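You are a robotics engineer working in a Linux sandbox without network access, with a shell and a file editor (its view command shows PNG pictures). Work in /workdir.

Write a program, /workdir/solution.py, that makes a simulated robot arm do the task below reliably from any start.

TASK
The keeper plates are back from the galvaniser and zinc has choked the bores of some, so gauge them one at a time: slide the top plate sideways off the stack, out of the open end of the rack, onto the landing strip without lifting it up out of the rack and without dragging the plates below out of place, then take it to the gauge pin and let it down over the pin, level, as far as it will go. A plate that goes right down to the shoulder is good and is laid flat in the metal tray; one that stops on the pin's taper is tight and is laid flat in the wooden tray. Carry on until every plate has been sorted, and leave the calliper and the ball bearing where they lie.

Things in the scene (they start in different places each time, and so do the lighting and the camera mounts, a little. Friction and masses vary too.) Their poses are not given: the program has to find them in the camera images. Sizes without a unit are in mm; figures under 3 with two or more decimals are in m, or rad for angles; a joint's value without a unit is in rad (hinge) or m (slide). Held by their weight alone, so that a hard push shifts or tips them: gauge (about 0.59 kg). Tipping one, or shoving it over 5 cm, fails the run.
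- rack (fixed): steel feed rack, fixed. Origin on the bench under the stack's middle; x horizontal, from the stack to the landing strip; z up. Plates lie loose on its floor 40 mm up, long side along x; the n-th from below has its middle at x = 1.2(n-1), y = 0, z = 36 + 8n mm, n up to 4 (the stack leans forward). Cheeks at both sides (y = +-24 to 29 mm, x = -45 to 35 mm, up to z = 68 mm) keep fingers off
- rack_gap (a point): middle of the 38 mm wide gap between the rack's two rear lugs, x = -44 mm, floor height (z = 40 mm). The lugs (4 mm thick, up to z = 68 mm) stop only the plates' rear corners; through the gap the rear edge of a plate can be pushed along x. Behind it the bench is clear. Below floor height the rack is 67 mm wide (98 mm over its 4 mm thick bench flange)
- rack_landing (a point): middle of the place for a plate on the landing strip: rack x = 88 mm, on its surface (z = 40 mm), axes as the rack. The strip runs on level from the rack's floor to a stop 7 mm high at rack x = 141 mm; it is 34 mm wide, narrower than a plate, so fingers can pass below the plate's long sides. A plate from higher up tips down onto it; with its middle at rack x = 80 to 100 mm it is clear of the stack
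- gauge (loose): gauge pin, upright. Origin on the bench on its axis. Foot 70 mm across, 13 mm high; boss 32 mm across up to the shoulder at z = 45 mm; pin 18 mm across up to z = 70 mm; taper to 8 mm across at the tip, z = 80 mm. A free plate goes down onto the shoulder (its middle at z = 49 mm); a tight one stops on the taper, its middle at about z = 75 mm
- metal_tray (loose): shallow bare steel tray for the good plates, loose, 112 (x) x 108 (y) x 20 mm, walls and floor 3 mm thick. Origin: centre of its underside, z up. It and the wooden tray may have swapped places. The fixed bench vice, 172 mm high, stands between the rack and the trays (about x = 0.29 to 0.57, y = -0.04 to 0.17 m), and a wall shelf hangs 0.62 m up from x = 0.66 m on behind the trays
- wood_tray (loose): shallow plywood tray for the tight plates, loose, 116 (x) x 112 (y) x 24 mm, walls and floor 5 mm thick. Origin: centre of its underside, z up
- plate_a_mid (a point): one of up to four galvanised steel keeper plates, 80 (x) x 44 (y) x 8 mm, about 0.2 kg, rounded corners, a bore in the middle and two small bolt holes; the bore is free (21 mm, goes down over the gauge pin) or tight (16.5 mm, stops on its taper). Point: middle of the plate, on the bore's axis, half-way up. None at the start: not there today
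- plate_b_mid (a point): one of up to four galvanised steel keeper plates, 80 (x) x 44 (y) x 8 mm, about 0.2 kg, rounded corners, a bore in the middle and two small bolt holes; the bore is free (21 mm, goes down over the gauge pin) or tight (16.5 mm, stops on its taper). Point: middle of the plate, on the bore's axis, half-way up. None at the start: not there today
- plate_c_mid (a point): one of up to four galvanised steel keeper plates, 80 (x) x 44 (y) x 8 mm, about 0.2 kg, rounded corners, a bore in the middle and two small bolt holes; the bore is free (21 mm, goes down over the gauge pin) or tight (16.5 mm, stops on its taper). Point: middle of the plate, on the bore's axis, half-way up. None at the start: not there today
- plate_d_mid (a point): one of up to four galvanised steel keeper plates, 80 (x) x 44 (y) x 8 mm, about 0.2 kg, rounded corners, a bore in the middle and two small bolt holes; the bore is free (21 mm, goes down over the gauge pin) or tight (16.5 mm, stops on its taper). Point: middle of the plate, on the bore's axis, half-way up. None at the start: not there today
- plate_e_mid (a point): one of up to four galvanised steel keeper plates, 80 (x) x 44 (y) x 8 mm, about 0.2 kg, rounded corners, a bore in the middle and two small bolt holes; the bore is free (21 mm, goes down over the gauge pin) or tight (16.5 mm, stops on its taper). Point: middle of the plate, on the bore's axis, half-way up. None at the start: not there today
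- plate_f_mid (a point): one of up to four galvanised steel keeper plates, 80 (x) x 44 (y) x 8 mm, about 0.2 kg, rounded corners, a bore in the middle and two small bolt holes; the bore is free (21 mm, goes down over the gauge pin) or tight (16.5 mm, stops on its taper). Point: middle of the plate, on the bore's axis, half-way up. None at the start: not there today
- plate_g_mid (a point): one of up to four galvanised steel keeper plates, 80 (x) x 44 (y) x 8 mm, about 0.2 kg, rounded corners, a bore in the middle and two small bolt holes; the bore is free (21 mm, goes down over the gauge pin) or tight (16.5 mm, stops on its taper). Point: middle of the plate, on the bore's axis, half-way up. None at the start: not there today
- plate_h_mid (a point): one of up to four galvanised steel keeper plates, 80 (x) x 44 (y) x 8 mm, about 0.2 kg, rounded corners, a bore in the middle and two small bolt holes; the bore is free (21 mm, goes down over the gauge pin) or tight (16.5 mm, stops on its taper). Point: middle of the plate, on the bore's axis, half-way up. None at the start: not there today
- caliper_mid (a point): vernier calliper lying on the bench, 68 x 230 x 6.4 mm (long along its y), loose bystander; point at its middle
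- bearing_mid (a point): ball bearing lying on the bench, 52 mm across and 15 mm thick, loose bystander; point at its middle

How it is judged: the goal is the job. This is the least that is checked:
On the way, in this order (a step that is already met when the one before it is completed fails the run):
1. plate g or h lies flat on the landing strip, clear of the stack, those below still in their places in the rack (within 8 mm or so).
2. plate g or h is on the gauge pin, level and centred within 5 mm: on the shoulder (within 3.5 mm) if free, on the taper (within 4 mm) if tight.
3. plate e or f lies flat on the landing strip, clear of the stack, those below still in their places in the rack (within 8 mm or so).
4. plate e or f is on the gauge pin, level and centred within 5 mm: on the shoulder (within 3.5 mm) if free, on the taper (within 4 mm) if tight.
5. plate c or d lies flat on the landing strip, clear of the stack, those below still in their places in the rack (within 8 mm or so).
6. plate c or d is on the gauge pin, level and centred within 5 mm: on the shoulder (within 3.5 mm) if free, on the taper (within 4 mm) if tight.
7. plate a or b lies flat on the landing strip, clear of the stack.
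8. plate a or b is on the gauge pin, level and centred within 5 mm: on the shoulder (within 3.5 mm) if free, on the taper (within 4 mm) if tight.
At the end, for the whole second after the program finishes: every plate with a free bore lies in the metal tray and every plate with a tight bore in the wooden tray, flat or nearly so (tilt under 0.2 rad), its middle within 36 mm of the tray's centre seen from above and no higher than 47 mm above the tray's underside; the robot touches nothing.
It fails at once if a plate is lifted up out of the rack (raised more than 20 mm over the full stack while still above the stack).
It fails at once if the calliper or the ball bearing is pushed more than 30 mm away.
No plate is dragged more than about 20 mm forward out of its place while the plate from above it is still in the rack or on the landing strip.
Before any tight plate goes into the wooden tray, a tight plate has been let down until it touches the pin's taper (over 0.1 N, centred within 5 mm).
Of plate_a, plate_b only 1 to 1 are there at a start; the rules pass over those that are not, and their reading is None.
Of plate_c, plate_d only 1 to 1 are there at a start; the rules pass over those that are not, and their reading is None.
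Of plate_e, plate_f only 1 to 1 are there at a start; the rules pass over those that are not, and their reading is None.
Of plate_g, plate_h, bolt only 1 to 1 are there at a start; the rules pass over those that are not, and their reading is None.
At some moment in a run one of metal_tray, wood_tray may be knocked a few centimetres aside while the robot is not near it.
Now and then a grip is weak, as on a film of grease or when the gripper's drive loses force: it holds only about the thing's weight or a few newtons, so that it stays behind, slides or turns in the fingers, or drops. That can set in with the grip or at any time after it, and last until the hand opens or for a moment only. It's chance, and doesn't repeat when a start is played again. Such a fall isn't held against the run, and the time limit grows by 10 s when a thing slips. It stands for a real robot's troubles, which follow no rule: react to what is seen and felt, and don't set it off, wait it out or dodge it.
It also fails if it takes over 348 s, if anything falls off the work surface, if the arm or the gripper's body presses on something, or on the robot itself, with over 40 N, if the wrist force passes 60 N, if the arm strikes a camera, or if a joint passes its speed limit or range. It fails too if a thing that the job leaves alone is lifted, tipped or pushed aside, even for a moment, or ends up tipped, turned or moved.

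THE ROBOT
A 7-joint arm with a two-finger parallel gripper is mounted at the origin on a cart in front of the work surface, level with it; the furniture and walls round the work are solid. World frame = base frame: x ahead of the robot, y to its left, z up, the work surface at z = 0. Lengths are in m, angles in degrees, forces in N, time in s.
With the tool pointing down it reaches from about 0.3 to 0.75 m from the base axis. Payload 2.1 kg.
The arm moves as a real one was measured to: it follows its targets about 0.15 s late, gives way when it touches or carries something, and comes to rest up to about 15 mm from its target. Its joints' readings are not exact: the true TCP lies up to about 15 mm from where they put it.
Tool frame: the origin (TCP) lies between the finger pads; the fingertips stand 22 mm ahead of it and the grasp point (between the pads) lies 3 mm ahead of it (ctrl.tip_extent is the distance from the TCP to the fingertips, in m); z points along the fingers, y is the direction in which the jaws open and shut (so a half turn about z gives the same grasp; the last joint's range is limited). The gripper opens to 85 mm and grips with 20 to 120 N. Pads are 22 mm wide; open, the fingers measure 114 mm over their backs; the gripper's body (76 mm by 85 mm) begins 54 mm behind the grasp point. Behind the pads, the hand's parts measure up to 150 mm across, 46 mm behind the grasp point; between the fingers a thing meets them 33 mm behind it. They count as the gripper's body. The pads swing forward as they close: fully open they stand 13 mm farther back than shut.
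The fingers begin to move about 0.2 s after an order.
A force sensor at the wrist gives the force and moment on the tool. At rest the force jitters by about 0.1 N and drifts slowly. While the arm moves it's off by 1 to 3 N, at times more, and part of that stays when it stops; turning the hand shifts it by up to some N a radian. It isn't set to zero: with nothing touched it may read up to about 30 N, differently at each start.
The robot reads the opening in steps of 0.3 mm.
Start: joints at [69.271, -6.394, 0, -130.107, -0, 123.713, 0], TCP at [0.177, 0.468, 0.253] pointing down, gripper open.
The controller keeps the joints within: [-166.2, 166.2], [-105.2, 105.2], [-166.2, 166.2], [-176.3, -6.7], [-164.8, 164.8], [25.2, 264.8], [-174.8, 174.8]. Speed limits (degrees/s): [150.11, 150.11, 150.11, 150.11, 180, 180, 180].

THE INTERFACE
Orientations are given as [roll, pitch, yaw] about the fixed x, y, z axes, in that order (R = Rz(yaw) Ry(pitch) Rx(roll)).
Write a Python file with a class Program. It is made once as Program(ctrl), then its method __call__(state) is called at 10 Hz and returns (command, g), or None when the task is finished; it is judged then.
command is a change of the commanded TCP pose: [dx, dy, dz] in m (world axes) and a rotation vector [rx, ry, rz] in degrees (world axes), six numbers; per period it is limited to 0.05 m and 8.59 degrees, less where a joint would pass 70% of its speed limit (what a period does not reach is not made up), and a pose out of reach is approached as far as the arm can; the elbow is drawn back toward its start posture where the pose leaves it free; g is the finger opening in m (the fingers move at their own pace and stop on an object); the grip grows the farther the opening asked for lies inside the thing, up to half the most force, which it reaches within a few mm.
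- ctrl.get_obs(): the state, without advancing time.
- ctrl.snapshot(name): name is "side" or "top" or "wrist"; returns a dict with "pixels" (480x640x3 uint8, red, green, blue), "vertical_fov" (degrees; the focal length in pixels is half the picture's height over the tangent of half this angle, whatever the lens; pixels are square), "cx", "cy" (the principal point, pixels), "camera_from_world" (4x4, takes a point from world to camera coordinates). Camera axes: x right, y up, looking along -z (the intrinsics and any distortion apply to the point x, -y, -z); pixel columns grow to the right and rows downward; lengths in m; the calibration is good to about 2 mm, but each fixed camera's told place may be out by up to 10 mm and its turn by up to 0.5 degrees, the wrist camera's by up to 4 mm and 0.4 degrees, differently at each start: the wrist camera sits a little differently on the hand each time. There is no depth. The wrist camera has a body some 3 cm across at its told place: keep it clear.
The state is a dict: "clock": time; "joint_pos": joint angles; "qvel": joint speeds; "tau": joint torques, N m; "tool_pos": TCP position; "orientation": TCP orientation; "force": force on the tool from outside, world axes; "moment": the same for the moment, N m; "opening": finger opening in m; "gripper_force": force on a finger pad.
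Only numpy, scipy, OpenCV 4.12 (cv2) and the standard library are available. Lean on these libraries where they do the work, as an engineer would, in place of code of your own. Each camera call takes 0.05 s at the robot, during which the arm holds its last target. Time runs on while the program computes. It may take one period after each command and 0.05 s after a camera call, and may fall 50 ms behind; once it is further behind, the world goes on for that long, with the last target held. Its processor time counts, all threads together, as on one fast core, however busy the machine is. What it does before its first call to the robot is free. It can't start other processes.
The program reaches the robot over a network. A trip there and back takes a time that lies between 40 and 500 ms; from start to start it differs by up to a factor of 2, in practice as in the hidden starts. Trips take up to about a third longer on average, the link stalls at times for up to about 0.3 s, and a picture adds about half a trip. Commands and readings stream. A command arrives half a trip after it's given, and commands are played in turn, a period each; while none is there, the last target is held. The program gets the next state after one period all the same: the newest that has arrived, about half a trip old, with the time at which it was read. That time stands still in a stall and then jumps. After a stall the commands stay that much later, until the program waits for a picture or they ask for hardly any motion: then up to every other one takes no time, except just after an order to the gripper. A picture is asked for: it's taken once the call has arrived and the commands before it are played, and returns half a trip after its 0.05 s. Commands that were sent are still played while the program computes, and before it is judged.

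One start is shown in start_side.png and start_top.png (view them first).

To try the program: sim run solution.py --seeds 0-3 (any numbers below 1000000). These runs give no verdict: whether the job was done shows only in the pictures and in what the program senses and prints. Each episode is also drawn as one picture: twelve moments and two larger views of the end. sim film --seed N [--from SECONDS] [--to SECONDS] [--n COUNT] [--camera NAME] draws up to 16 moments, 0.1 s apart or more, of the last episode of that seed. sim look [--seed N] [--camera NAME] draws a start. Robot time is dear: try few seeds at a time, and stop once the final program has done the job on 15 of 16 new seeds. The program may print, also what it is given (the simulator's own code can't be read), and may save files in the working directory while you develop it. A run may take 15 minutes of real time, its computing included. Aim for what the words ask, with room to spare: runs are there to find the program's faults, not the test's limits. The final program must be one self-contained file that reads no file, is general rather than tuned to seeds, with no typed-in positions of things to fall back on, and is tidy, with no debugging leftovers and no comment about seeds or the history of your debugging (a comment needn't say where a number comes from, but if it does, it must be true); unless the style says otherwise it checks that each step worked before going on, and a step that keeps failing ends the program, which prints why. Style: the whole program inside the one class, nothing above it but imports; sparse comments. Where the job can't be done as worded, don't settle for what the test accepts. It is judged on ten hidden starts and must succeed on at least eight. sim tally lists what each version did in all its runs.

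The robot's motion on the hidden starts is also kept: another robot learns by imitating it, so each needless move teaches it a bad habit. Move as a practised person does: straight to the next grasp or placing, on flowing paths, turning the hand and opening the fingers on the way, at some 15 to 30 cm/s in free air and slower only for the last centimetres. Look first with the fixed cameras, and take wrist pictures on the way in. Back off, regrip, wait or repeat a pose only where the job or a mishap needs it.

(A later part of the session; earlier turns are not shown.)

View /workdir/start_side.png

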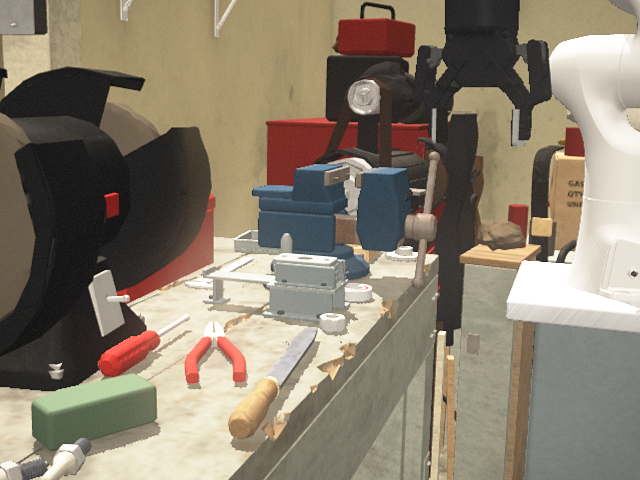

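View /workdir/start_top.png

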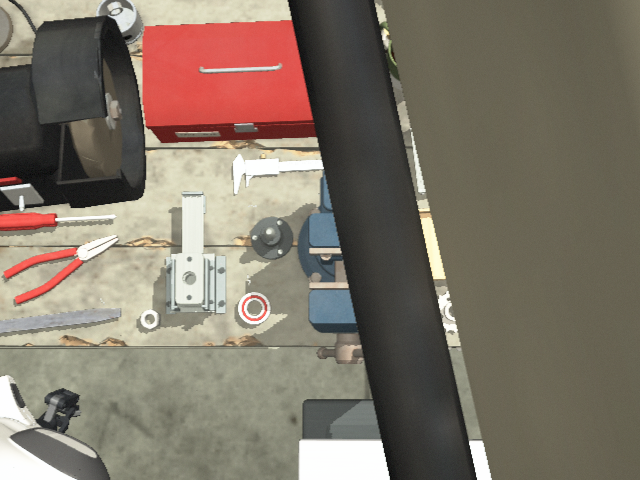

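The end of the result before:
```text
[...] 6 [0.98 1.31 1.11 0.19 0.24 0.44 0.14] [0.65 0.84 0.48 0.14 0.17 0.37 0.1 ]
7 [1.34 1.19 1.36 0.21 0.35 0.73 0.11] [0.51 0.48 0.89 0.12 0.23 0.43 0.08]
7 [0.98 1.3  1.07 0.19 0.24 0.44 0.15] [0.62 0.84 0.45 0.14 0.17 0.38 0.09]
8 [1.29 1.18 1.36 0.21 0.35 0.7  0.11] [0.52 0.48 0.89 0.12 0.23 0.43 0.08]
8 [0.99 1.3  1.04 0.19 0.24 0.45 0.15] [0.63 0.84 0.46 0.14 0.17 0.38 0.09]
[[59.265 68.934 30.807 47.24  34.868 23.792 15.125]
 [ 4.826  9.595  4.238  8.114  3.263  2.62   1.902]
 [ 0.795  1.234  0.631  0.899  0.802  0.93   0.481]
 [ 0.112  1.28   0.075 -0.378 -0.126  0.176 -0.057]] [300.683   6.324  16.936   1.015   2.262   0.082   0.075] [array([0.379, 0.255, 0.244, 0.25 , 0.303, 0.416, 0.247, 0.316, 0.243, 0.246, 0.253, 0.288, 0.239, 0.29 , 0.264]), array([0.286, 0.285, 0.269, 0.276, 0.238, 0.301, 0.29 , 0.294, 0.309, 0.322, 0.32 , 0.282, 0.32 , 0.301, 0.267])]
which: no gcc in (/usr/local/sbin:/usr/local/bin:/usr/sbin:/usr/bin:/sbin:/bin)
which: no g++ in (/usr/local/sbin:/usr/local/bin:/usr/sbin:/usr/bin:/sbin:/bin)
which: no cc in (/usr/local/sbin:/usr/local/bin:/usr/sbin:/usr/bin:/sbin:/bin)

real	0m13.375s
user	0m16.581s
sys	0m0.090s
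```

```bash
cd /workdir; cat > idn5.py <<'E'
from idn4 import *
x=np.load('log/x.npy')
for f in sorted(glob.glob('log/p2_*'))+['log/p1.pkl']:
    d=prep(f);E=sim(d,x[None],np.full((1,d['seg'].max()+1),.28))[0]
    idx=range(27,len(E),24) if 'p2' in f else (29,54,80,104,128,152,175,195,220,264)
    print(f);print(E[list(idx)].T[:6])
E
python3 idn5.py
```

```text
log/p2_10711.pkl
[[ 0.1   0.15  0.7  -1.3   0.82 -1.88 -1.05 -0.2  -0.33 -0.54  0.14 -0.53 -0.06 -0.23 -0.53]
 [-0.45  0.34 -3.04  0.43 -0.64 -0.06 -0.85  1.79  0.14 -0.48  0.53  0.09 -0.35 -0.33  1.61]
 [ 1.37  0.87 -2.72  0.04  1.18 -1.09 -2.99  1.75 -0.37  0.16  1.02 -0.07 -0.03 -0.4   2.62]
 [ 0.21  0.02 -0.19  0.1  -0.02 -0.04 -0.25  0.35 -0.3  -0.11  0.12  0.13 -0.22 -0.13  0.39]
 [-0.22 -0.29  0.58  0.07 -0.43  0.28  0.46 -1.03  0.06 -0.06 -0.41  0.08  0.1  -0.02 -0.33]
 [ 0.47  0.19 -0.79  0.37 -0.21  0.35  0.11  1.1  -0.25  0.51  0.71 -0.48 -0.49  0.47  0.34]]
log/p2_13732.pkl
[[ 0.11  0.17  1.44 -0.85  1.41 -1.66  1.45 -0.43 -1.02  1.21  0.36 -0.83 -1.64  0.7  -0.06]
 [-0.37 -0.4  -0.68  1.32 -2.52  0.89 -2.99  0.51  1.37 -0.95 -0.87  1.34  0.96 -0.66  0.4 ]
 [ 1.36 -0.29  2.9  -0.36  0.78 -0.02 -1.51 -0.38 -0.19  0.96  0.14  0.25 -0.17 -0.02 -0.4 ]
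 [ 0.2  -0.16  0.26 -0.19  0.06  0.36  0.21  0.11  0.08  0.08 -0.27 -0.06  0.14 -0.15 -0.06]
 [-0.25 -0.06 -0.53  0.01 -0.16  0.25  0.28  0.21  0.28 -0.11  0.13  0.22  0.2  -0.02  0.17]
 [ 0.52  0.45 -0.41  0.41 -0.66  0.15 -0.89  0.13  0.15 -0.4  -0.33  0.37  0.25 -0.38 -0.45]]
log/p1.pkl
[[ 1.25  1.03  1.09  1.07  0.52  0.16 -0.91 -0.64 -1.26 -0.01]
 [ 0.06  0.43  0.07  0.08 -0.52 -1.39  0.45  0.17  0.17  0.15]
 [ 1.13  3.04  1.37  1.37 -0.41 -1.04 -0.37 -0.3  -0.78  0.62]
 [-0.12  0.26  0.07  0.06 -0.33 -0.51 -0.14 -0.26 -0.2  -0.15]
 [-0.3  -0.56 -0.45 -0.46 -0.07  0.1  -0.26 -0.29 -0.18 -0.06]
 [ 0.34  0.41  0.35  0.3   0.28  0.17  0.33  0.29  0.64 -0.17]]
```

```bash
cd /workdir; cat > idn6.py <<'E'
from idn4 import *
from scipy.optimize import least_squares
D=[prep(f) for f in sorted(glob.glob('log/p2_*'))]
for d in D:
    L=d['L'];q=d['q'];v=np.array([l[0]['qvel'] for l in L]);tau=np.array([l[0]['tau'] for l in L]);G=np.array([greg(x) for x in q])
    m=(abs(v)>.7)&(abs(v)<15)
    o=least_squares(lambda x:np.r_[(tau-G@x[:21]-x[21:28]*np.sign(v)-x[28:35])[m],1e-3*x[:21],.1*x[28:]],np.zeros(35),loss='soft_l1',f_scale=.1)
    y=tau-G@o.x[:21]-o.x[28:];print(o.x[21:28],o.x[28:])
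    for j in range(7): print(j+1,np.percentile(y[abs(v[:,j])<.1,j],[0,2,10,90,98,100]),'moving sd',np.median(abs(y[m[:,j],j]-o.x[21+j]*np.sign(v[m[:,j],j]))))
    d['y']=y;d['v']=v
d=D[0];Q=qdes(d,.075)
for i in list(range(52,80,2))+list(range(148,176,2)): print(i,d['v'][i][[1,3,5]],d['y'][i][[1,3,5]],np.degrees(Q[i-3]-d['q'][i])[[1,3,5]])
E
python3 idn6.py
```

```text
[0.76 1.19 0.66 0.92 0.78 0.91 0.49] [ -0.14 -10.86  -0.4   -1.52   0.53  -0.11   0.  ]
1 [-0.92 -0.84 -0.78  0.73  0.88  1.12] moving sd 0.12045566047081363
2 [-1.26 -1.25 -1.16  1.19  1.27  1.32] moving sd 0.15586933306159345
3 [-0.94 -0.73 -0.67  0.69  0.81  0.88] moving sd 0.11494335658245403
4 [-1.12 -1.07 -1.02  0.99  1.17  1.28] moving sd 0.08818280589689176
5 [-0.87 -0.84 -0.76  0.8   0.86  0.88] moving sd 0.03247189402426642
6 [-1.   -0.98 -0.91  0.93  0.96  1.06] moving sd 0.03781225647179265
7 [-0.6  -0.56 -0.52  0.5   0.54  0.56] moving sd 0.03078174210193546
[0.79 1.2  0.71 0.95 0.79 0.88 0.49] [-0.11 -8.23 -0.38 -0.19  0.36 -1.14  0.  ]
1 [-0.89 -0.83 -0.74  0.74  0.87  0.94] moving sd 0.13974142044133941
2 [-1.34 -1.29 -1.09  1.16  1.27  1.35] moving sd 0.1398582817729892
3 [-0.78 -0.73 -0.61  0.71  0.79  0.86] moving sd 0.06652774941620265
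4 [-1.19 -1.14 -0.98  1.05  1.11  1.14] moving sd 0.08372450718345459
5 [-0.88 -0.82 -0.79  0.75  0.82  0.87] moving sd 0.02832104229864013
6 [-1.03 -0.98 -0.87  0.87  0.95  1.02] moving sd 0.03618109631861843
7 [-0.6  -0.54 -0.49  0.52  0.54  0.6 ] moving sd 0.031379965697046236
52 [ 0.02 -0.01  0.03] [1.22 0.91 0.82] [0.25 0.47 0.5 ]
54 [0.03 0.01 0.06] [1.05 1.02 0.86] [0.25 0.47 0.5 ]
56 [ 0.05  0.54 -0.  ] [0.78 0.98 0.52] [0.13 0.51 0.1 ]
58 [-0.02  0.96 -0.08] [ 0.27  0.91 -0.01] [-0.15  0.64 -0.96]
60 [ 0.03  1.69 -1.29] [-0.62  0.88 -0.92] [-0.51  0.79 -2.46]
62 [-0.5   3.72 -8.67] [-1.51  1.01 -0.82] [-0.85  0.69 -2.94]
64 [-1.77  2.85 -8.94] [-1.19  0.93 -0.88] [-0.9   0.61 -2.93]
66 [-1.18  1.96 -6.54] [-1.03  0.88 -0.95] [-0.77  0.62 -2.73]
68 [-0.36  1.47 -3.87] [-1.17  0.96 -1.01] [-0.73  0.59 -2.57]
70 [ 0.01  0.07 -0.57] [-1.12  0.95 -0.92] [-0.73  0.48 -2.29]
72 [ 0.01 -0.   -0.01] [-1.2   1.04 -0.94] [-0.73  0.48 -2.26]
74 [ 0.02 -0.02  0.03] [-1.12  1.03 -0.88] [-0.73  0.48 -2.26]
76 [ 0.01  0.07 -0.  ] [-1.16  1.06 -0.97] [-0.73  0.48 -2.26]
78 [-0.05 -0.01  0.  ] [-1.13  0.94 -0.91] [-0.73  0.48 -2.26]
148 [ 0.03  0.02 -0.05] [-0.99 -1.07 -0.77] [-1.53 -0.71 -1.61]
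150 [ 0.   -0.06  0.02] [-1.06 -1.07 -0.93] [-1.53 -0.71 -1.61]
152 [-0.45 -0.   -0.01] [-1.37 -0.57 -0.87] [-1.62 -0.55 -1.77]
154 [-2.43  0.07 -0.13] [-1.57  0.26 -0.89] [-1.67 -0.14 -2.19]
156 [-4.    0.09 -1.29] [-1.3   0.96 -0.95] [-1.38  0.44 -2.62]
158 [-3.05  2.8  -3.15] [-1.    0.96 -0.83] [-1.12  0.83 -2.82]
160 [-2.03  3.42 -3.22] [-1.08  0.83 -0.91] [-1.03  0.84 -2.79]
162 [-1.6   2.92 -2.77] [-1.1   0.82 -0.91] [-0.97  0.77 -2.7 ]
164 [-1.06  1.85 -1.81] [-1.12  0.74 -0.88] [-0.87  0.62 -2.54]
166 [-0.13  0.27 -0.28] [-1.06  0.8  -0.87] [-0.77  0.46 -2.36]
168 [-0.04  0.01 -0.07] [-1.18  0.89 -0.84] [-0.77  0.45 -2.34]
170 [-0.01 -0.07 -0.03] [-1.1   0.93 -0.93] [-0.77  0.45 -2.33]
172 [-0.01 -0.02  0.02] [-1.19  0.93 -0.8 ] [-0.77  0.45 -2.33]
174 [-0.02  0.03 -0.08] [-1.18  0.88 -0.8 ] [-0.77  0.45 -2.33]
```

```bash
cd /workdir; cat > idn7.py <<'E'
from idn4 import *
from scipy.optimize import least_squares
D=[prep(f) for f in sorted(glob.glob('log/p2_*'))+['log/p1.pkl']]
S=[];Mv=[]
for k,d in enumerate(D):
    L=d['L'];Q=qdes(d,.075)
    for i,l in enumerate(L):
        v=l[0]['qvel'];q=d['q'][i];G=greg(q);m=(abs(v)>.7)&(abs(v)<15)
        Mv.append((G,l[0]['tau'],np.sign(v),m))
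        if i>6 and np.linalg.norm(l[1]-L[i-6][1])<1e-6 and abs(v[[1,3,5]]).max()<.2 and (k<2 or i%4==0):
            J=d['Jm'][i];S.append((G,l[0]['tau'],Q[i]-q,J,np.linalg.svd(J)[2][-1]))
G,tau,sg,m=map(np.array,zip(*Mv));Gs,ts,dq,J,n=map(np.array,zip(*S));n*=np.sign(n[:,2:3])
o=least_squares(lambda x:np.r_[(tau-G@x[:21]-x[21:28]*sg)[m],1e-3*x[:21]],np.zeros(28),loss='soft_l1',f_scale=.1);h=o.x[:21];print(o.x[21:])
y=ts-Gs@h
def res(x,mode):
    d=dq+x[-len(n):,None]*n*.01
    e=np.einsum('nij,nj->ni',J,d)
    r=y-x[:7]*d-np.einsum('nij,ni->nj',J,x[7:13]*e if mode>1 else np.repeat(x[7:9],3)*e)-x[13:20]
    if mode: r=r-x[20]*(Gs@h)-x[21]*J[:,2]
    return np.r_[r.ravel(),.1*x[-len(n):]]
for mode in (0,1,2):
    o=least_squares(res,np.r_[x0[:7],300,10,300,10,10,10,np.zeros(9+len(n))],args=(mode,));print(o.x[:22],o.fun[:7*len(n)].reshape(-1,7).std(0))
E
python3 idn7.py
```

```text
[0.83 1.17 0.59 0.93 0.79 0.9  0.49]
[ 5.50e+01  6.54e+01  1.04e+01  4.23e+01  3.68e+01  2.66e+01  2.01e+00  2.73e+02  4.41e-02 -1.03e+07 -9.27e+07  7.10e+07 -1.36e+08  1.32e-01  1.23e+00 -2.44e-03 -2.44e-01 -8.13e-02  2.17e-01
 -2.60e-02 -8.00e+06  1.54e+07] [0.1  0.28 0.36 0.26 0.16 0.07 0.44]
[ 5.76e+01  6.88e+01  1.33e+01  3.90e+01  3.59e+01  2.72e+01  2.00e+00  2.68e+02  5.59e-02 -6.82e+07  2.40e+07  3.66e+08 -1.54e+08  1.63e-01  3.32e+00 -1.76e-02 -2.25e+00 -3.78e-03 -3.68e-01
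 -2.61e-02 -7.72e-02  8.85e+00] [0.11 0.24 0.36 0.23 0.16 0.09 0.44]
[ 51.12  41.53  14.13  50.94  31.88  22.92   1.86 320.2  200.07 712.86  10.84   4.44   0.19   0.08   2.1   -0.05  -1.36  -0.04  -0.18  -0.03  -0.06   4.12] [0.12 0.1  0.33 0.1  0.15 0.05 0.44]
```

```bash
cd /workdir; python3 - <<'E'
s=open('idn4.py').read()
s=s.replace("L,P=pickle.load(open(f,'rb'))\n","L,P=pickle.load(open(f,'rb'))\n    if 'p1' in f: L=L[:264]\n")
s=s.replace("x0=np.r_[45,70,40,36,35,25,15, 5,9,5,6.5,3.3,2.3,1.7, .8,1.3,.62,.9,.8,.92,.49, np.zeros(7), 250,4,8,.7, 3,.1,.06]","x0=np.r_[45,40,40,45,33,23,12, 5,6,5,6.5,3.3,2.3,1.7, .8,1.19,.65,.93,.79,.9,.49, np.zeros(7), 0,0,0,0, 3,.1,.075, 320,300,700,8,5,6, 30,30,50,1,1,1]")
s=s.replace("200,5,15,1,3,.1,.03]","1,1,1,1,3,.1,.03,200,200,200,5,5,5,30,30,30,1,1,1]")
s=s.replace("c(28)*A+c(29)*C","np.einsum('ki,bk,kj->bij',J,X[:,35:41],J)").replace("c(30)*A+c(31)*C","np.einsum('ki,bk,kj->bij',J,X[:,41:47],J)")
s=s.replace("sorted(glob.glob('log/p2_*'))]","sorted(glob.glob('log/p2_*'))+['log/p1.pkl']]").replace("range(9)","range(20)")
open('idn4.py','w').write(s)
E
python3 idn4.py | tail -14; python3 idn5.py
```

```text
16 [0.77 3.03 0.88 0.23 0.23 0.75 0.22] [0.17 0.27 0.46 0.13 0.09 0.1  0.12]
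17 [1.04 0.85 0.53 0.15 0.19 0.47 0.17] [0.32 0.41 0.23 0.1  0.11 0.22 0.07]
17 [0.8  1.02 0.43 0.24 0.17 0.39 0.24] [0.53 0.81 0.24 0.16 0.1  0.31 0.14]
17 [0.77 3.03 0.88 0.23 0.23 0.75 0.22] [0.17 0.27 0.46 0.13 0.09 0.1  0.12]
18 [1.04 0.85 0.53 0.15 0.19 0.47 0.17] [0.32 0.41 0.23 0.1  0.11 0.22 0.07]
18 [0.8  1.02 0.43 0.24 0.17 0.39 0.24] [0.53 0.81 0.24 0.16 0.1  0.31 0.14]
18 [0.77 3.02 0.88 0.23 0.23 0.75 0.21] [0.17 0.27 0.46 0.13 0.09 0.1  0.12]
19 [1.04 0.85 0.53 0.15 0.19 0.47 0.17] [0.32 0.42 0.23 0.1  0.11 0.22 0.07]
19 [0.79 1.01 0.43 0.24 0.17 0.39 0.24] [0.53 0.81 0.24 0.16 0.1  0.31 0.14]
19 [0.76 3.01 0.88 0.23 0.23 0.75 0.21] [0.17 0.27 0.46 0.13 0.09 0.1  0.12]
[[102.222  52.779  79.03   48.333  34.471  24.608  13.677]
 [  3.435   9.569   4.562   7.835   3.715   2.355   1.603]
 [  0.788   1.13    0.656   0.904   0.784   0.895   0.486]
 [  0.053   1.697   0.165  -0.696  -0.149   0.1    -0.06 ]] [  0.     -0.      0.      0.      3.73    0.136   0.063 284.708 279.581 579.261   4.016   3.141  10.132  20.722  22.206  33.367   1.159   1.189   1.721] [array([0.399, 0.244, 0.229, 0.259, 0.306, 0.43 , 0.312, 0.356, 0.262, 0.254, 0.246, 0.257, 0.241, 0.272, 0.262]), array([0.29 , 0.281, 0.286, 0.28 , 0.231, 0.311, 0.293, 0.294, 0.29 , 0.317, 0.321, 0.278, 0.305, 0.286, 0.274]), array([0.334, 0.325, 0.345, 0.301, 0.295, 0.335, 0.308])]
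log/p2_10711.pkl
[[-0.26 -0.35  0.3  -0.91  0.91 -0.86  0.14  0.46 -0.23 -0.17 -0.19  0.01  0.06  0.09 -1.18]
 [-0.37  0.39 -0.97  0.85 -1.51  0.61 -0.26 -0.35  0.33 -0.11  0.31  0.57 -0.28  0.16  1.66]
 [ 0.45 -0.01 -0.17 -0.01  0.25  0.19 -0.47  0.42  0.16  0.13  0.14 -0.18  0.55 -0.44  0.63]
 [ 0.21 -0.09 -0.09  0.05  0.01  0.11 -0.03  0.09 -0.18 -0.05  0.06  0.11 -0.25 -0.11  0.15]
 [-0.07 -0.09  0.25  0.02 -0.23  0.08  0.02 -0.35  0.15 -0.03 -0.23 -0.11  0.09 -0.   -0.14]
 [ 0.11  0.34 -0.46  0.39 -0.43  0.3   0.14  0.25 -0.11  0.13  0.22 -0.16 -0.18  0.14  0.41]]
log/p2_13732.pkl
[[-0.25  0.18  0.51 -0.5   0.91 -1.35  1.62 -0.64 -0.91  1.17  0.38 -0.66 -1.59  0.73  0.16]
 [-0.29 -0.03 -0.56  1.19 -1.28  1.43 -1.46  1.28  1.5  -1.5  -0.79  1.3   1.68 -0.97  0.41]
 [ 0.44  0.1   0.8   0.09  0.25  0.   -0.3   0.12  0.41  0.16  0.6   0.15 -0.21  0.12  0.11]
 [ 0.18 -0.11  0.2  -0.17 -0.11  0.51  0.19 -0.05 -0.09 -0.03 -0.24  0.08  0.05 -0.41 -0.11]
 [-0.12 -0.03 -0.08 -0.02 -0.08  0.3   0.11  0.04  0.12  0.02 -0.09  0.21  0.17  0.1   0.11]
 [ 0.16  0.15 -0.3   0.38 -0.44  0.21 -0.68  0.3   0.27 -0.53 -0.36  0.34  0.34 -0.45 -0.19]]
log/p1.pkl
Traceback (most recent call last):
  File "/workdir/idn5.py", line 6, in <module>
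    print(f);print(E[list(idx)].T[:6])
                   ~^^^^^^^^^^^
IndexError: index 264 is out of bounds for axis 0 with size 264
```

```bash
cd /workdir; cat > v0.py <<'E'
import pickle,cv2,numpy as np,glob
L,P=pickle.load(open('log/p1.pkl','rb'))
W=[p[1] for p in P if p[0]=='wrist']
def proj(p,X):
    f=240/np.tan(np.radians(p['vertical_fov'])/2);T=p['camera_from_world'];c=X@T[:3,:3].T+T[:3,3]
    return np.stack([p['cx']+f*c[...,0]/-c[...,2],p['cy']+f*c[...,1]/c[...,2]],-1)
def back(p,uv,z):
    f=240/np.tan(np.radians(p['vertical_fov'])/2);T=np.linalg.inv(p['camera_from_world']);d=T[:3,:3]@[(uv[0]-p['cx'])/f,-(uv[1]-p['cy'])/f,-1]
    return T[:3,3]+d*(z-T[2,3])/d[2]
p=W[3]
for z in (.068,.072,.076):
    a,b=back(p,(190+350.5/3-.33,40+231/3-.33),z),back(p,(190+364.5/3-.33,40+670/3-.33),z);print(z,a,b,np.linalg.norm(a-b))
p=W[4];print(back(p,(210+(1062-720)/3-.33,40+385/3-.33),.072))
p=W[1];print(back(p,(330.5,269.5),.072),back(p,(328.3,366),.072))
ims=[]
for f in sorted(glob.glob('log/p2_*')):
    L,P=pickle.load(open(f,'rb'));ims+=[p[1]['pixels'][...,::-1] for p in P if p[0]=='wrist'][1:7]
cv2.imwrite('m.png',np.vstack([np.hstack(ims[i*3:i*3+3]) for i in range(4)]))
E
python3 v0.py
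```

View /workdir/m.png

```text
0.068 [0.37148164 0.32232821 0.068     ] [0.43410707 0.31439461 0.068     ] 0.06312596588596436
0.072 [0.37117286 0.32243978 0.072     ] [0.43231024 0.3146947  0.072     ] 0.06162601347331522
0.076 [0.37086408 0.32255136 0.076     ] [0.4305134  0.31499479 0.076     ] 0.060126061060666036
[0.43088579 0.31362622 0.072     ]
[0.37366983 0.32407448 0.072     ] [0.43543586 0.31630644 0.072     ]
```

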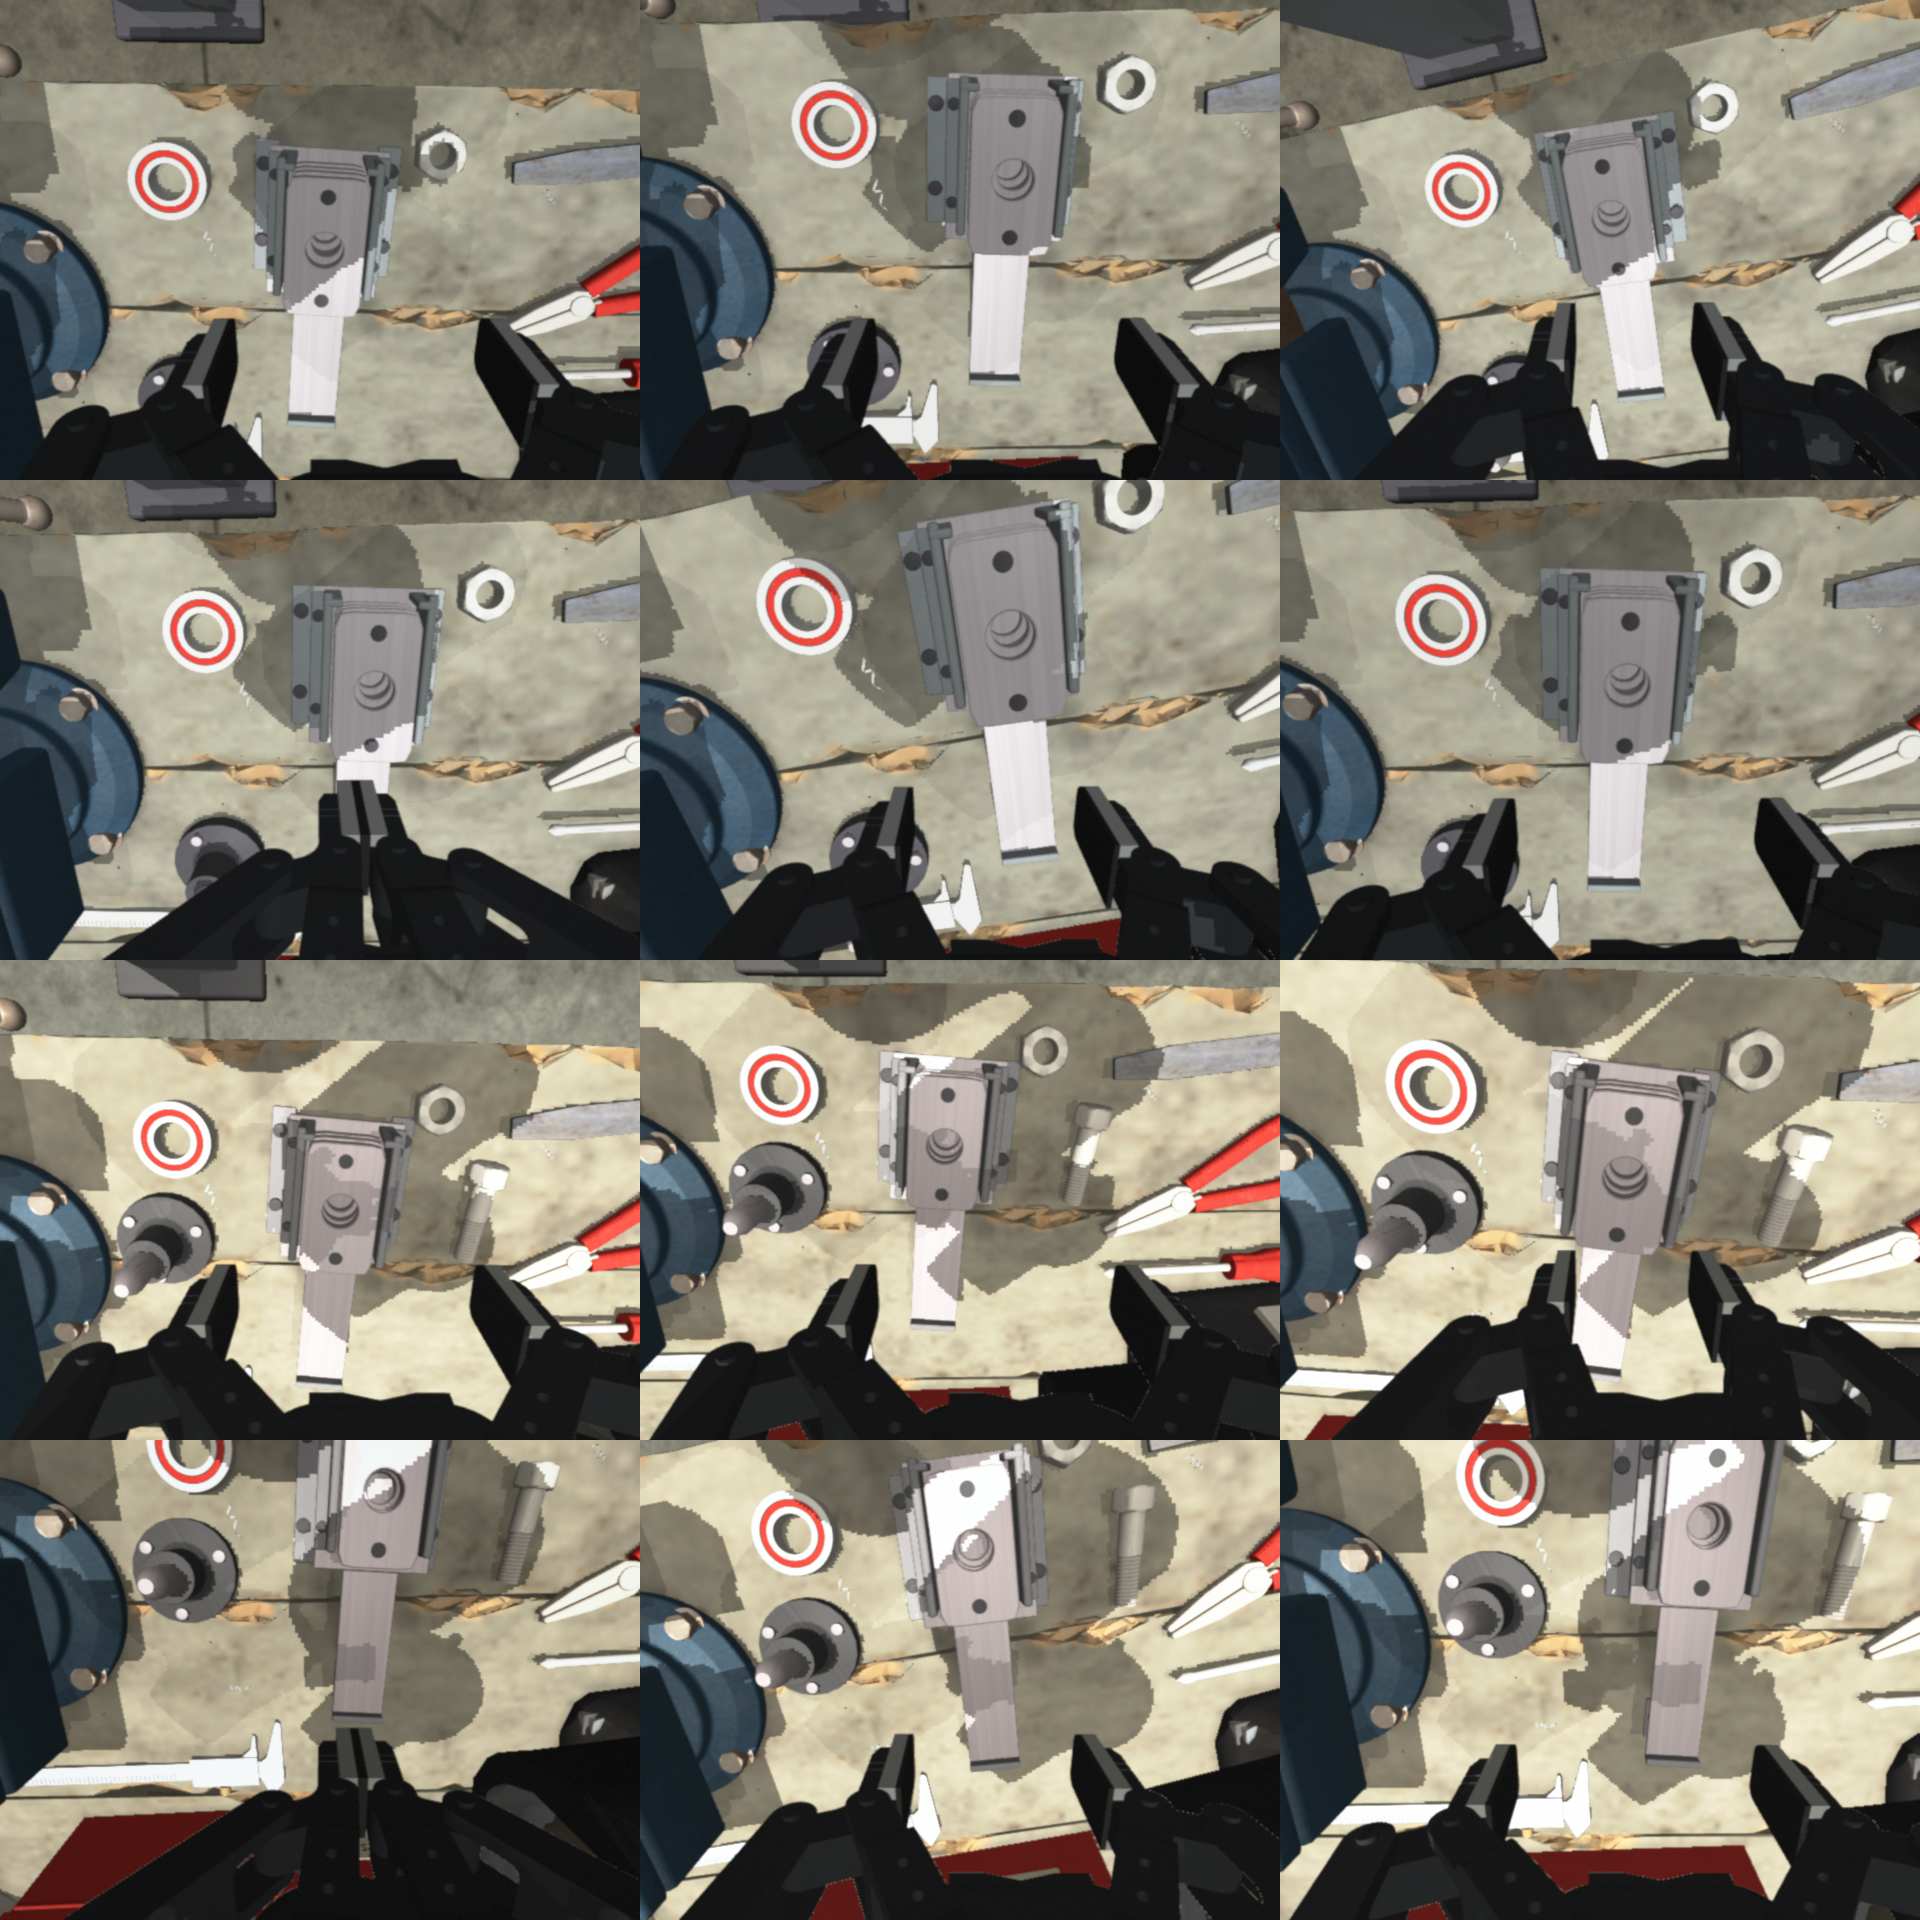

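```bash
cd /workdir; cat > vis.py <<'E'
import cv2,numpy as np,pickle,glob
from types import SimpleNamespace
from scipy.spatial.transform import Rotation as Rot
from scipy.optimize import least_squares
np.set_printoptions(precision=2,suppress=True,linewidth=200)
K1=0.
def mkview(p):
    g=cv2.GaussianBlur(cv2.cvtColor(p['pixels'],cv2.COLOR_RGB2GRAY).astype(np.float32),(0,0),.7)
    return SimpleNamespace(rgb=p['pixels'],f=240/np.tan(np.radians(p['vertical_fov'])/2),c=np.array([p['cx'],p['cy']]),T=p['camera_from_world'].copy(),k=K1,
        g=np.dstack([g,cv2.Sobel(g,-1,1,0,scale=1/8),cv2.Sobel(g,-1,0,1,scale=1/8)]))
def pose(x):
    T=np.eye(4);T[:3,3]=x[:3];T[:3,:3]=Rot.from_euler('xyz',x[3:6]).as_matrix();return T
def proj(v,T,X):
    M=v.T@T;c=X@M[:3,:3].T+M[:3,3];n=c[:,:2]/c[:,2:]*[-1,1]
    return v.c+v.f*n*(1+v.k*(n*n).sum(1,keepdims=True))
def line(a,b,pol=0,step=3):
    a,b=np.array(a,float),np.array(b,float);l=np.linalg.norm(b-a);n=max(2,int(l/step))
    return np.c_[(a+np.outer((np.arange(n)+.5)/n,b-a))/1e3,np.tile((b-a)/l,(n,1)),np.full(n,pol)]
def ring(x,y,z,r,pol=0,n=16):
    a=np.arange(n)*2*np.pi/n;c,s=np.cos(a),np.sin(a)
    return np.c_[(x+r*c)/1e3,(y+r*s)/1e3,np.full(n,z/1e3),-s,c,0*a,np.full(n,pol)]
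def match(v,T,M,reach):
    uv=proj(v,T,M[:,:3]);t=proj(v,T,M[:,:3]+1e-4*M[:,3:6])-uv;t/=np.linalg.norm(t,axis=1,keepdims=True);n=np.c_[t[:,1],-t[:,0]]
    d=np.arange(-reach-.5,reach+.6,.5)
    g=cv2.remap(v.g,(uv[:,None]+d[:,None]*n[:,None]).astype(np.float32),None,cv2.INTER_LINEAR)
    a=(g[...,1:]*n[:,None]).sum(2);b=abs((g[...,1:]*t[:,None]).sum(2))
    a=np.where(M[:,6:]==0,abs(a),a*M[:,6:]);m=a[:,1:-1]
    s=np.minimum(m/(g[:,1:-1,0]+20)/.06,1)*(m>=a[:,:-2])*(m>a[:,2:])*(b[:,1:-1]<.45*m)
    s=np.where(s>.2,s*np.exp(-(d[1:-1]/reach)**2),0);k=s.argmax(1);i=np.arange(len(k));ok=s[i,k]>0
    lo,mid,hi=a[i,k],a[i,k+1],a[i,k+2]
    off=d[k+1]+.25*(hi-lo)/np.maximum(2*mid-lo-hi,1e-6)
    return ok,uv+np.where(ok,off,0)[:,None]*n,n
def fit(v,M,x0,sig,reaches=(6,3,2)):
    x0=np.array(x0,float);x=x0.copy();sig=np.array(sig,float);free=np.flatnonzero(sig)
    for reach in reaches:
        ok,uv,n=match(v,pose(x),M,reach)
        f=lambda x:((proj(v,pose(x),M[ok,:3])-uv[ok])*n[ok]).sum(1)
        J=np.array([(f(x+1e-5*np.eye(6)[k])-f(x))/1e-5*sig[k] for k in free]).T
        for it in range(6):
            r=f(x);w=1/(1+(r/(reach*.25))**2)
            x[free]-=sig[free]*np.linalg.solve((J.T*w)@J+np.eye(len(free)),(J.T*w)@r+(x-x0)[free]/sig[free])
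    hit=np.zeros(len(M),bool);hit[ok]=abs(f(x))<.8
    return x,hit
def search(v,M,z,box,yaws,res):
    """best planar pose of the model inside box (x0,x1,y0,y1)"""
    C=np.linalg.inv(v.T)[:3,3];mid=np.array([(box[0]+box[1])/2,(box[2]+box[3])/2,z]);h=z+M[:,2].mean()
    flat=lambda X:(C+(X-C)*((h-C[2])/(X[:,2]-C[2]))[:,None]-mid)[:,:2]/res
    r=int(abs(M[:,:2]).max()*1.5/res)+8
    xs,ys=np.arange(box[0]-r*res,box[1]+r*res,res),np.arange(box[2]-r*res,box[3]+r*res,res)
    X=np.stack([*np.meshgrid(xs,ys),np.full((len(ys),len(xs)),h)],-1)
    uv=proj(v,np.eye(4),X.reshape(-1,3)).reshape(len(ys),len(xs),2).astype(np.float32)
    g=cv2.GaussianBlur(np.log(cv2.remap(v.g[...,0],uv,None,cv2.INTER_LINEAR,borderMode=cv2.BORDER_REPLICATE)+20),(0,0),.7)
    G=cv2.Sobel(g,-1,1,0,scale=1/8)+1j*cv2.Sobel(g,-1,0,1,scale=1/8);m=abs(G)+1e-6;U=G/m;s=m/(m+.04)
    F=np.dstack([(s*U).real,(s*U).imag,(s*U*U).real,(s*U*U).imag]).astype(np.float32)
    best=(-1,None)
    for yaw in yaws:
        R=Rot.from_euler('z',yaw).as_matrix();P=M[:,:3]@R.T+mid;p=flat(P);t=(flat(P+1e-4*M[:,3:6]@R.T)-p)@[1,1j];n=1j*t/abs(t);n2=n*n*(M[:,6]==0);n=n*M[:,6]
        k=np.zeros((2*r+1,2*r+1,4),np.float32);ij=np.clip(np.round(p).astype(int)+r,0,2*r)
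        np.add.at(k,(ij[:,1],ij[:,0]),np.c_[n.real,n.imag,n2.real,n2.imag])
        _,sc,_,(i,j)=cv2.minMaxLoc(cv2.matchTemplate(F,k,cv2.TM_CCORR))
        if sc>best[0]: best=(sc,np.array([xs[i+r],ys[j+r],z,0,0,yaw]))
    return best[1],best[0]/len(M)
def draw(v,items,k=2):
    im=cv2.resize(v.rgb[...,::-1],None,fx=k,fy=k,interpolation=cv2.INTER_CUBIC)
    for x,M,hit in items:
        for u,h in zip(proj(v,pose(x),M[:,:3]),hit): cv2.circle(im,tuple(np.round((u+.5)*k-.5).astype(int).tolist()),1,(0,255,0) if h else (0,0,255),-1)
    return im
def holes(x=0,z=4,d=30,r=4.5): return np.vstack([ring(x-d,0,z,r,-1),ring(x+d,0,z,r,-1)])
E
cat > v1.py <<'E'
from vis import *
def rack(n,a):
    z=40+8*n;x=1.2*(n-1)+a[14+n-3]*0
    F=dict(holes=holes(x,z,a[0],a[1]),
    pside=np.vstack([line((x-28,s*a[2],z),(x+28,s*a[2],z)) for s in(1,-1)]),
    pfront=line((x+a[3],-15,z),(x+a[3],15,z)),
    strip=np.vstack([line((65,s*a[4],40),(138,s*a[4],40),step=3) if 0 else line((65,s*a[4],40),(138,s*a[4],40)) for s in(1,-1)]),
    stop=np.vstack([line((a[5],-15,40),(a[5],15,40),1),line((a[5],-15,47),(a[5],15,47),-1)]),
    rear=line((a[6],-30,40),(a[6],30,40)),
    flange=np.vstack([line((-50,s*a[7],4),(35,s*a[7],4)) for s in(1,-1)]),
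    bolts=np.vstack([ring(bx,s*a[10],a[11],a[12],-1,10) for s in(1,-1) for bx in a[8:10]]),
    floor=np.vstack([line((-45,s*a[13],40),(35,s*a[13],40)) for s in(1,-1)]))
    return F
a0=np.array([30,4.5,22,40,17,141,-50,49,-35,25,42,5,4.5,33.5,0,0.])
if __name__=='__main__':
  out=[]
  for f,n in (('log/p1.pkl',4),('log/p2_10711.pkl',4),('log/p2_13732.pkl',3)):
    L,P=pickle.load(open(f,'rb'));v=mkview(P[0][1]);M=np.vstack(list(rack(n,a0).values()))
    x,s=search(v,M,0,(.3,.5,.2,.45),np.radians(np.arange(-24,25,3)),.0015);print(f,x*1e3,s)
    W=[p[1] for p in P if p[0]=='wrist'][(3 if 'p1' in f else 2)]
    v=mkview(W);x,s=search(v,M,0,(x[0]-.02,x[0]+.02,x[1]-.02,x[1]+.02),x[5]+np.radians([-3,0,3]),.001);print(x*1e3,s)
    x,hit=fit(v,M,x,[.01,.01,.01,.02,.02,.05]);print(x*1e3,hit.mean())
    u=proj(v,pose(x),np.array([[.045,0,.04]]))[0].astype(int)*3
    out.append(cv2.copyMakeBorder(draw(v,[(x,M,hit)],3),600,600,600,600,0)[u[1]:u[1]+1100,u[0]+280:u[0]+920])
  cv2.imwrite('m.png',np.hstack(out))
E
python3 v1.py
```

View /workdir/m.png

```text
log/p1.pkl [ 394.5   324.5     0.      0.      0.   -157.08] 0.4472978433985619
[ 399.5   318.5     0.      0.      0.   -104.72] 0.356883856900938
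[ 400.17  318.09    0.65  -11.93  -17.35 -120.49] 0.44904458598726116
log/p2_10711.pkl [382.5  321.5    0.     0.     0.   -52.36] 0.4407030336416451
[396.5  319.5    0.     0.     0.   -52.36] 0.416375081250622
[395.89 319.6    0.19 -10.46 -34.08 -36.24] 0.6019108280254777
log/p2_13732.pkl [393.   332.     0.     0.     0.   -52.36] 0.39474936807231537
[402.   329.     0.     0.     0.   -52.36] 0.41905465095665806
[404.4  328.73  -4.75  -8.27 -36.45 -61.93] 0.5987261146496815
```

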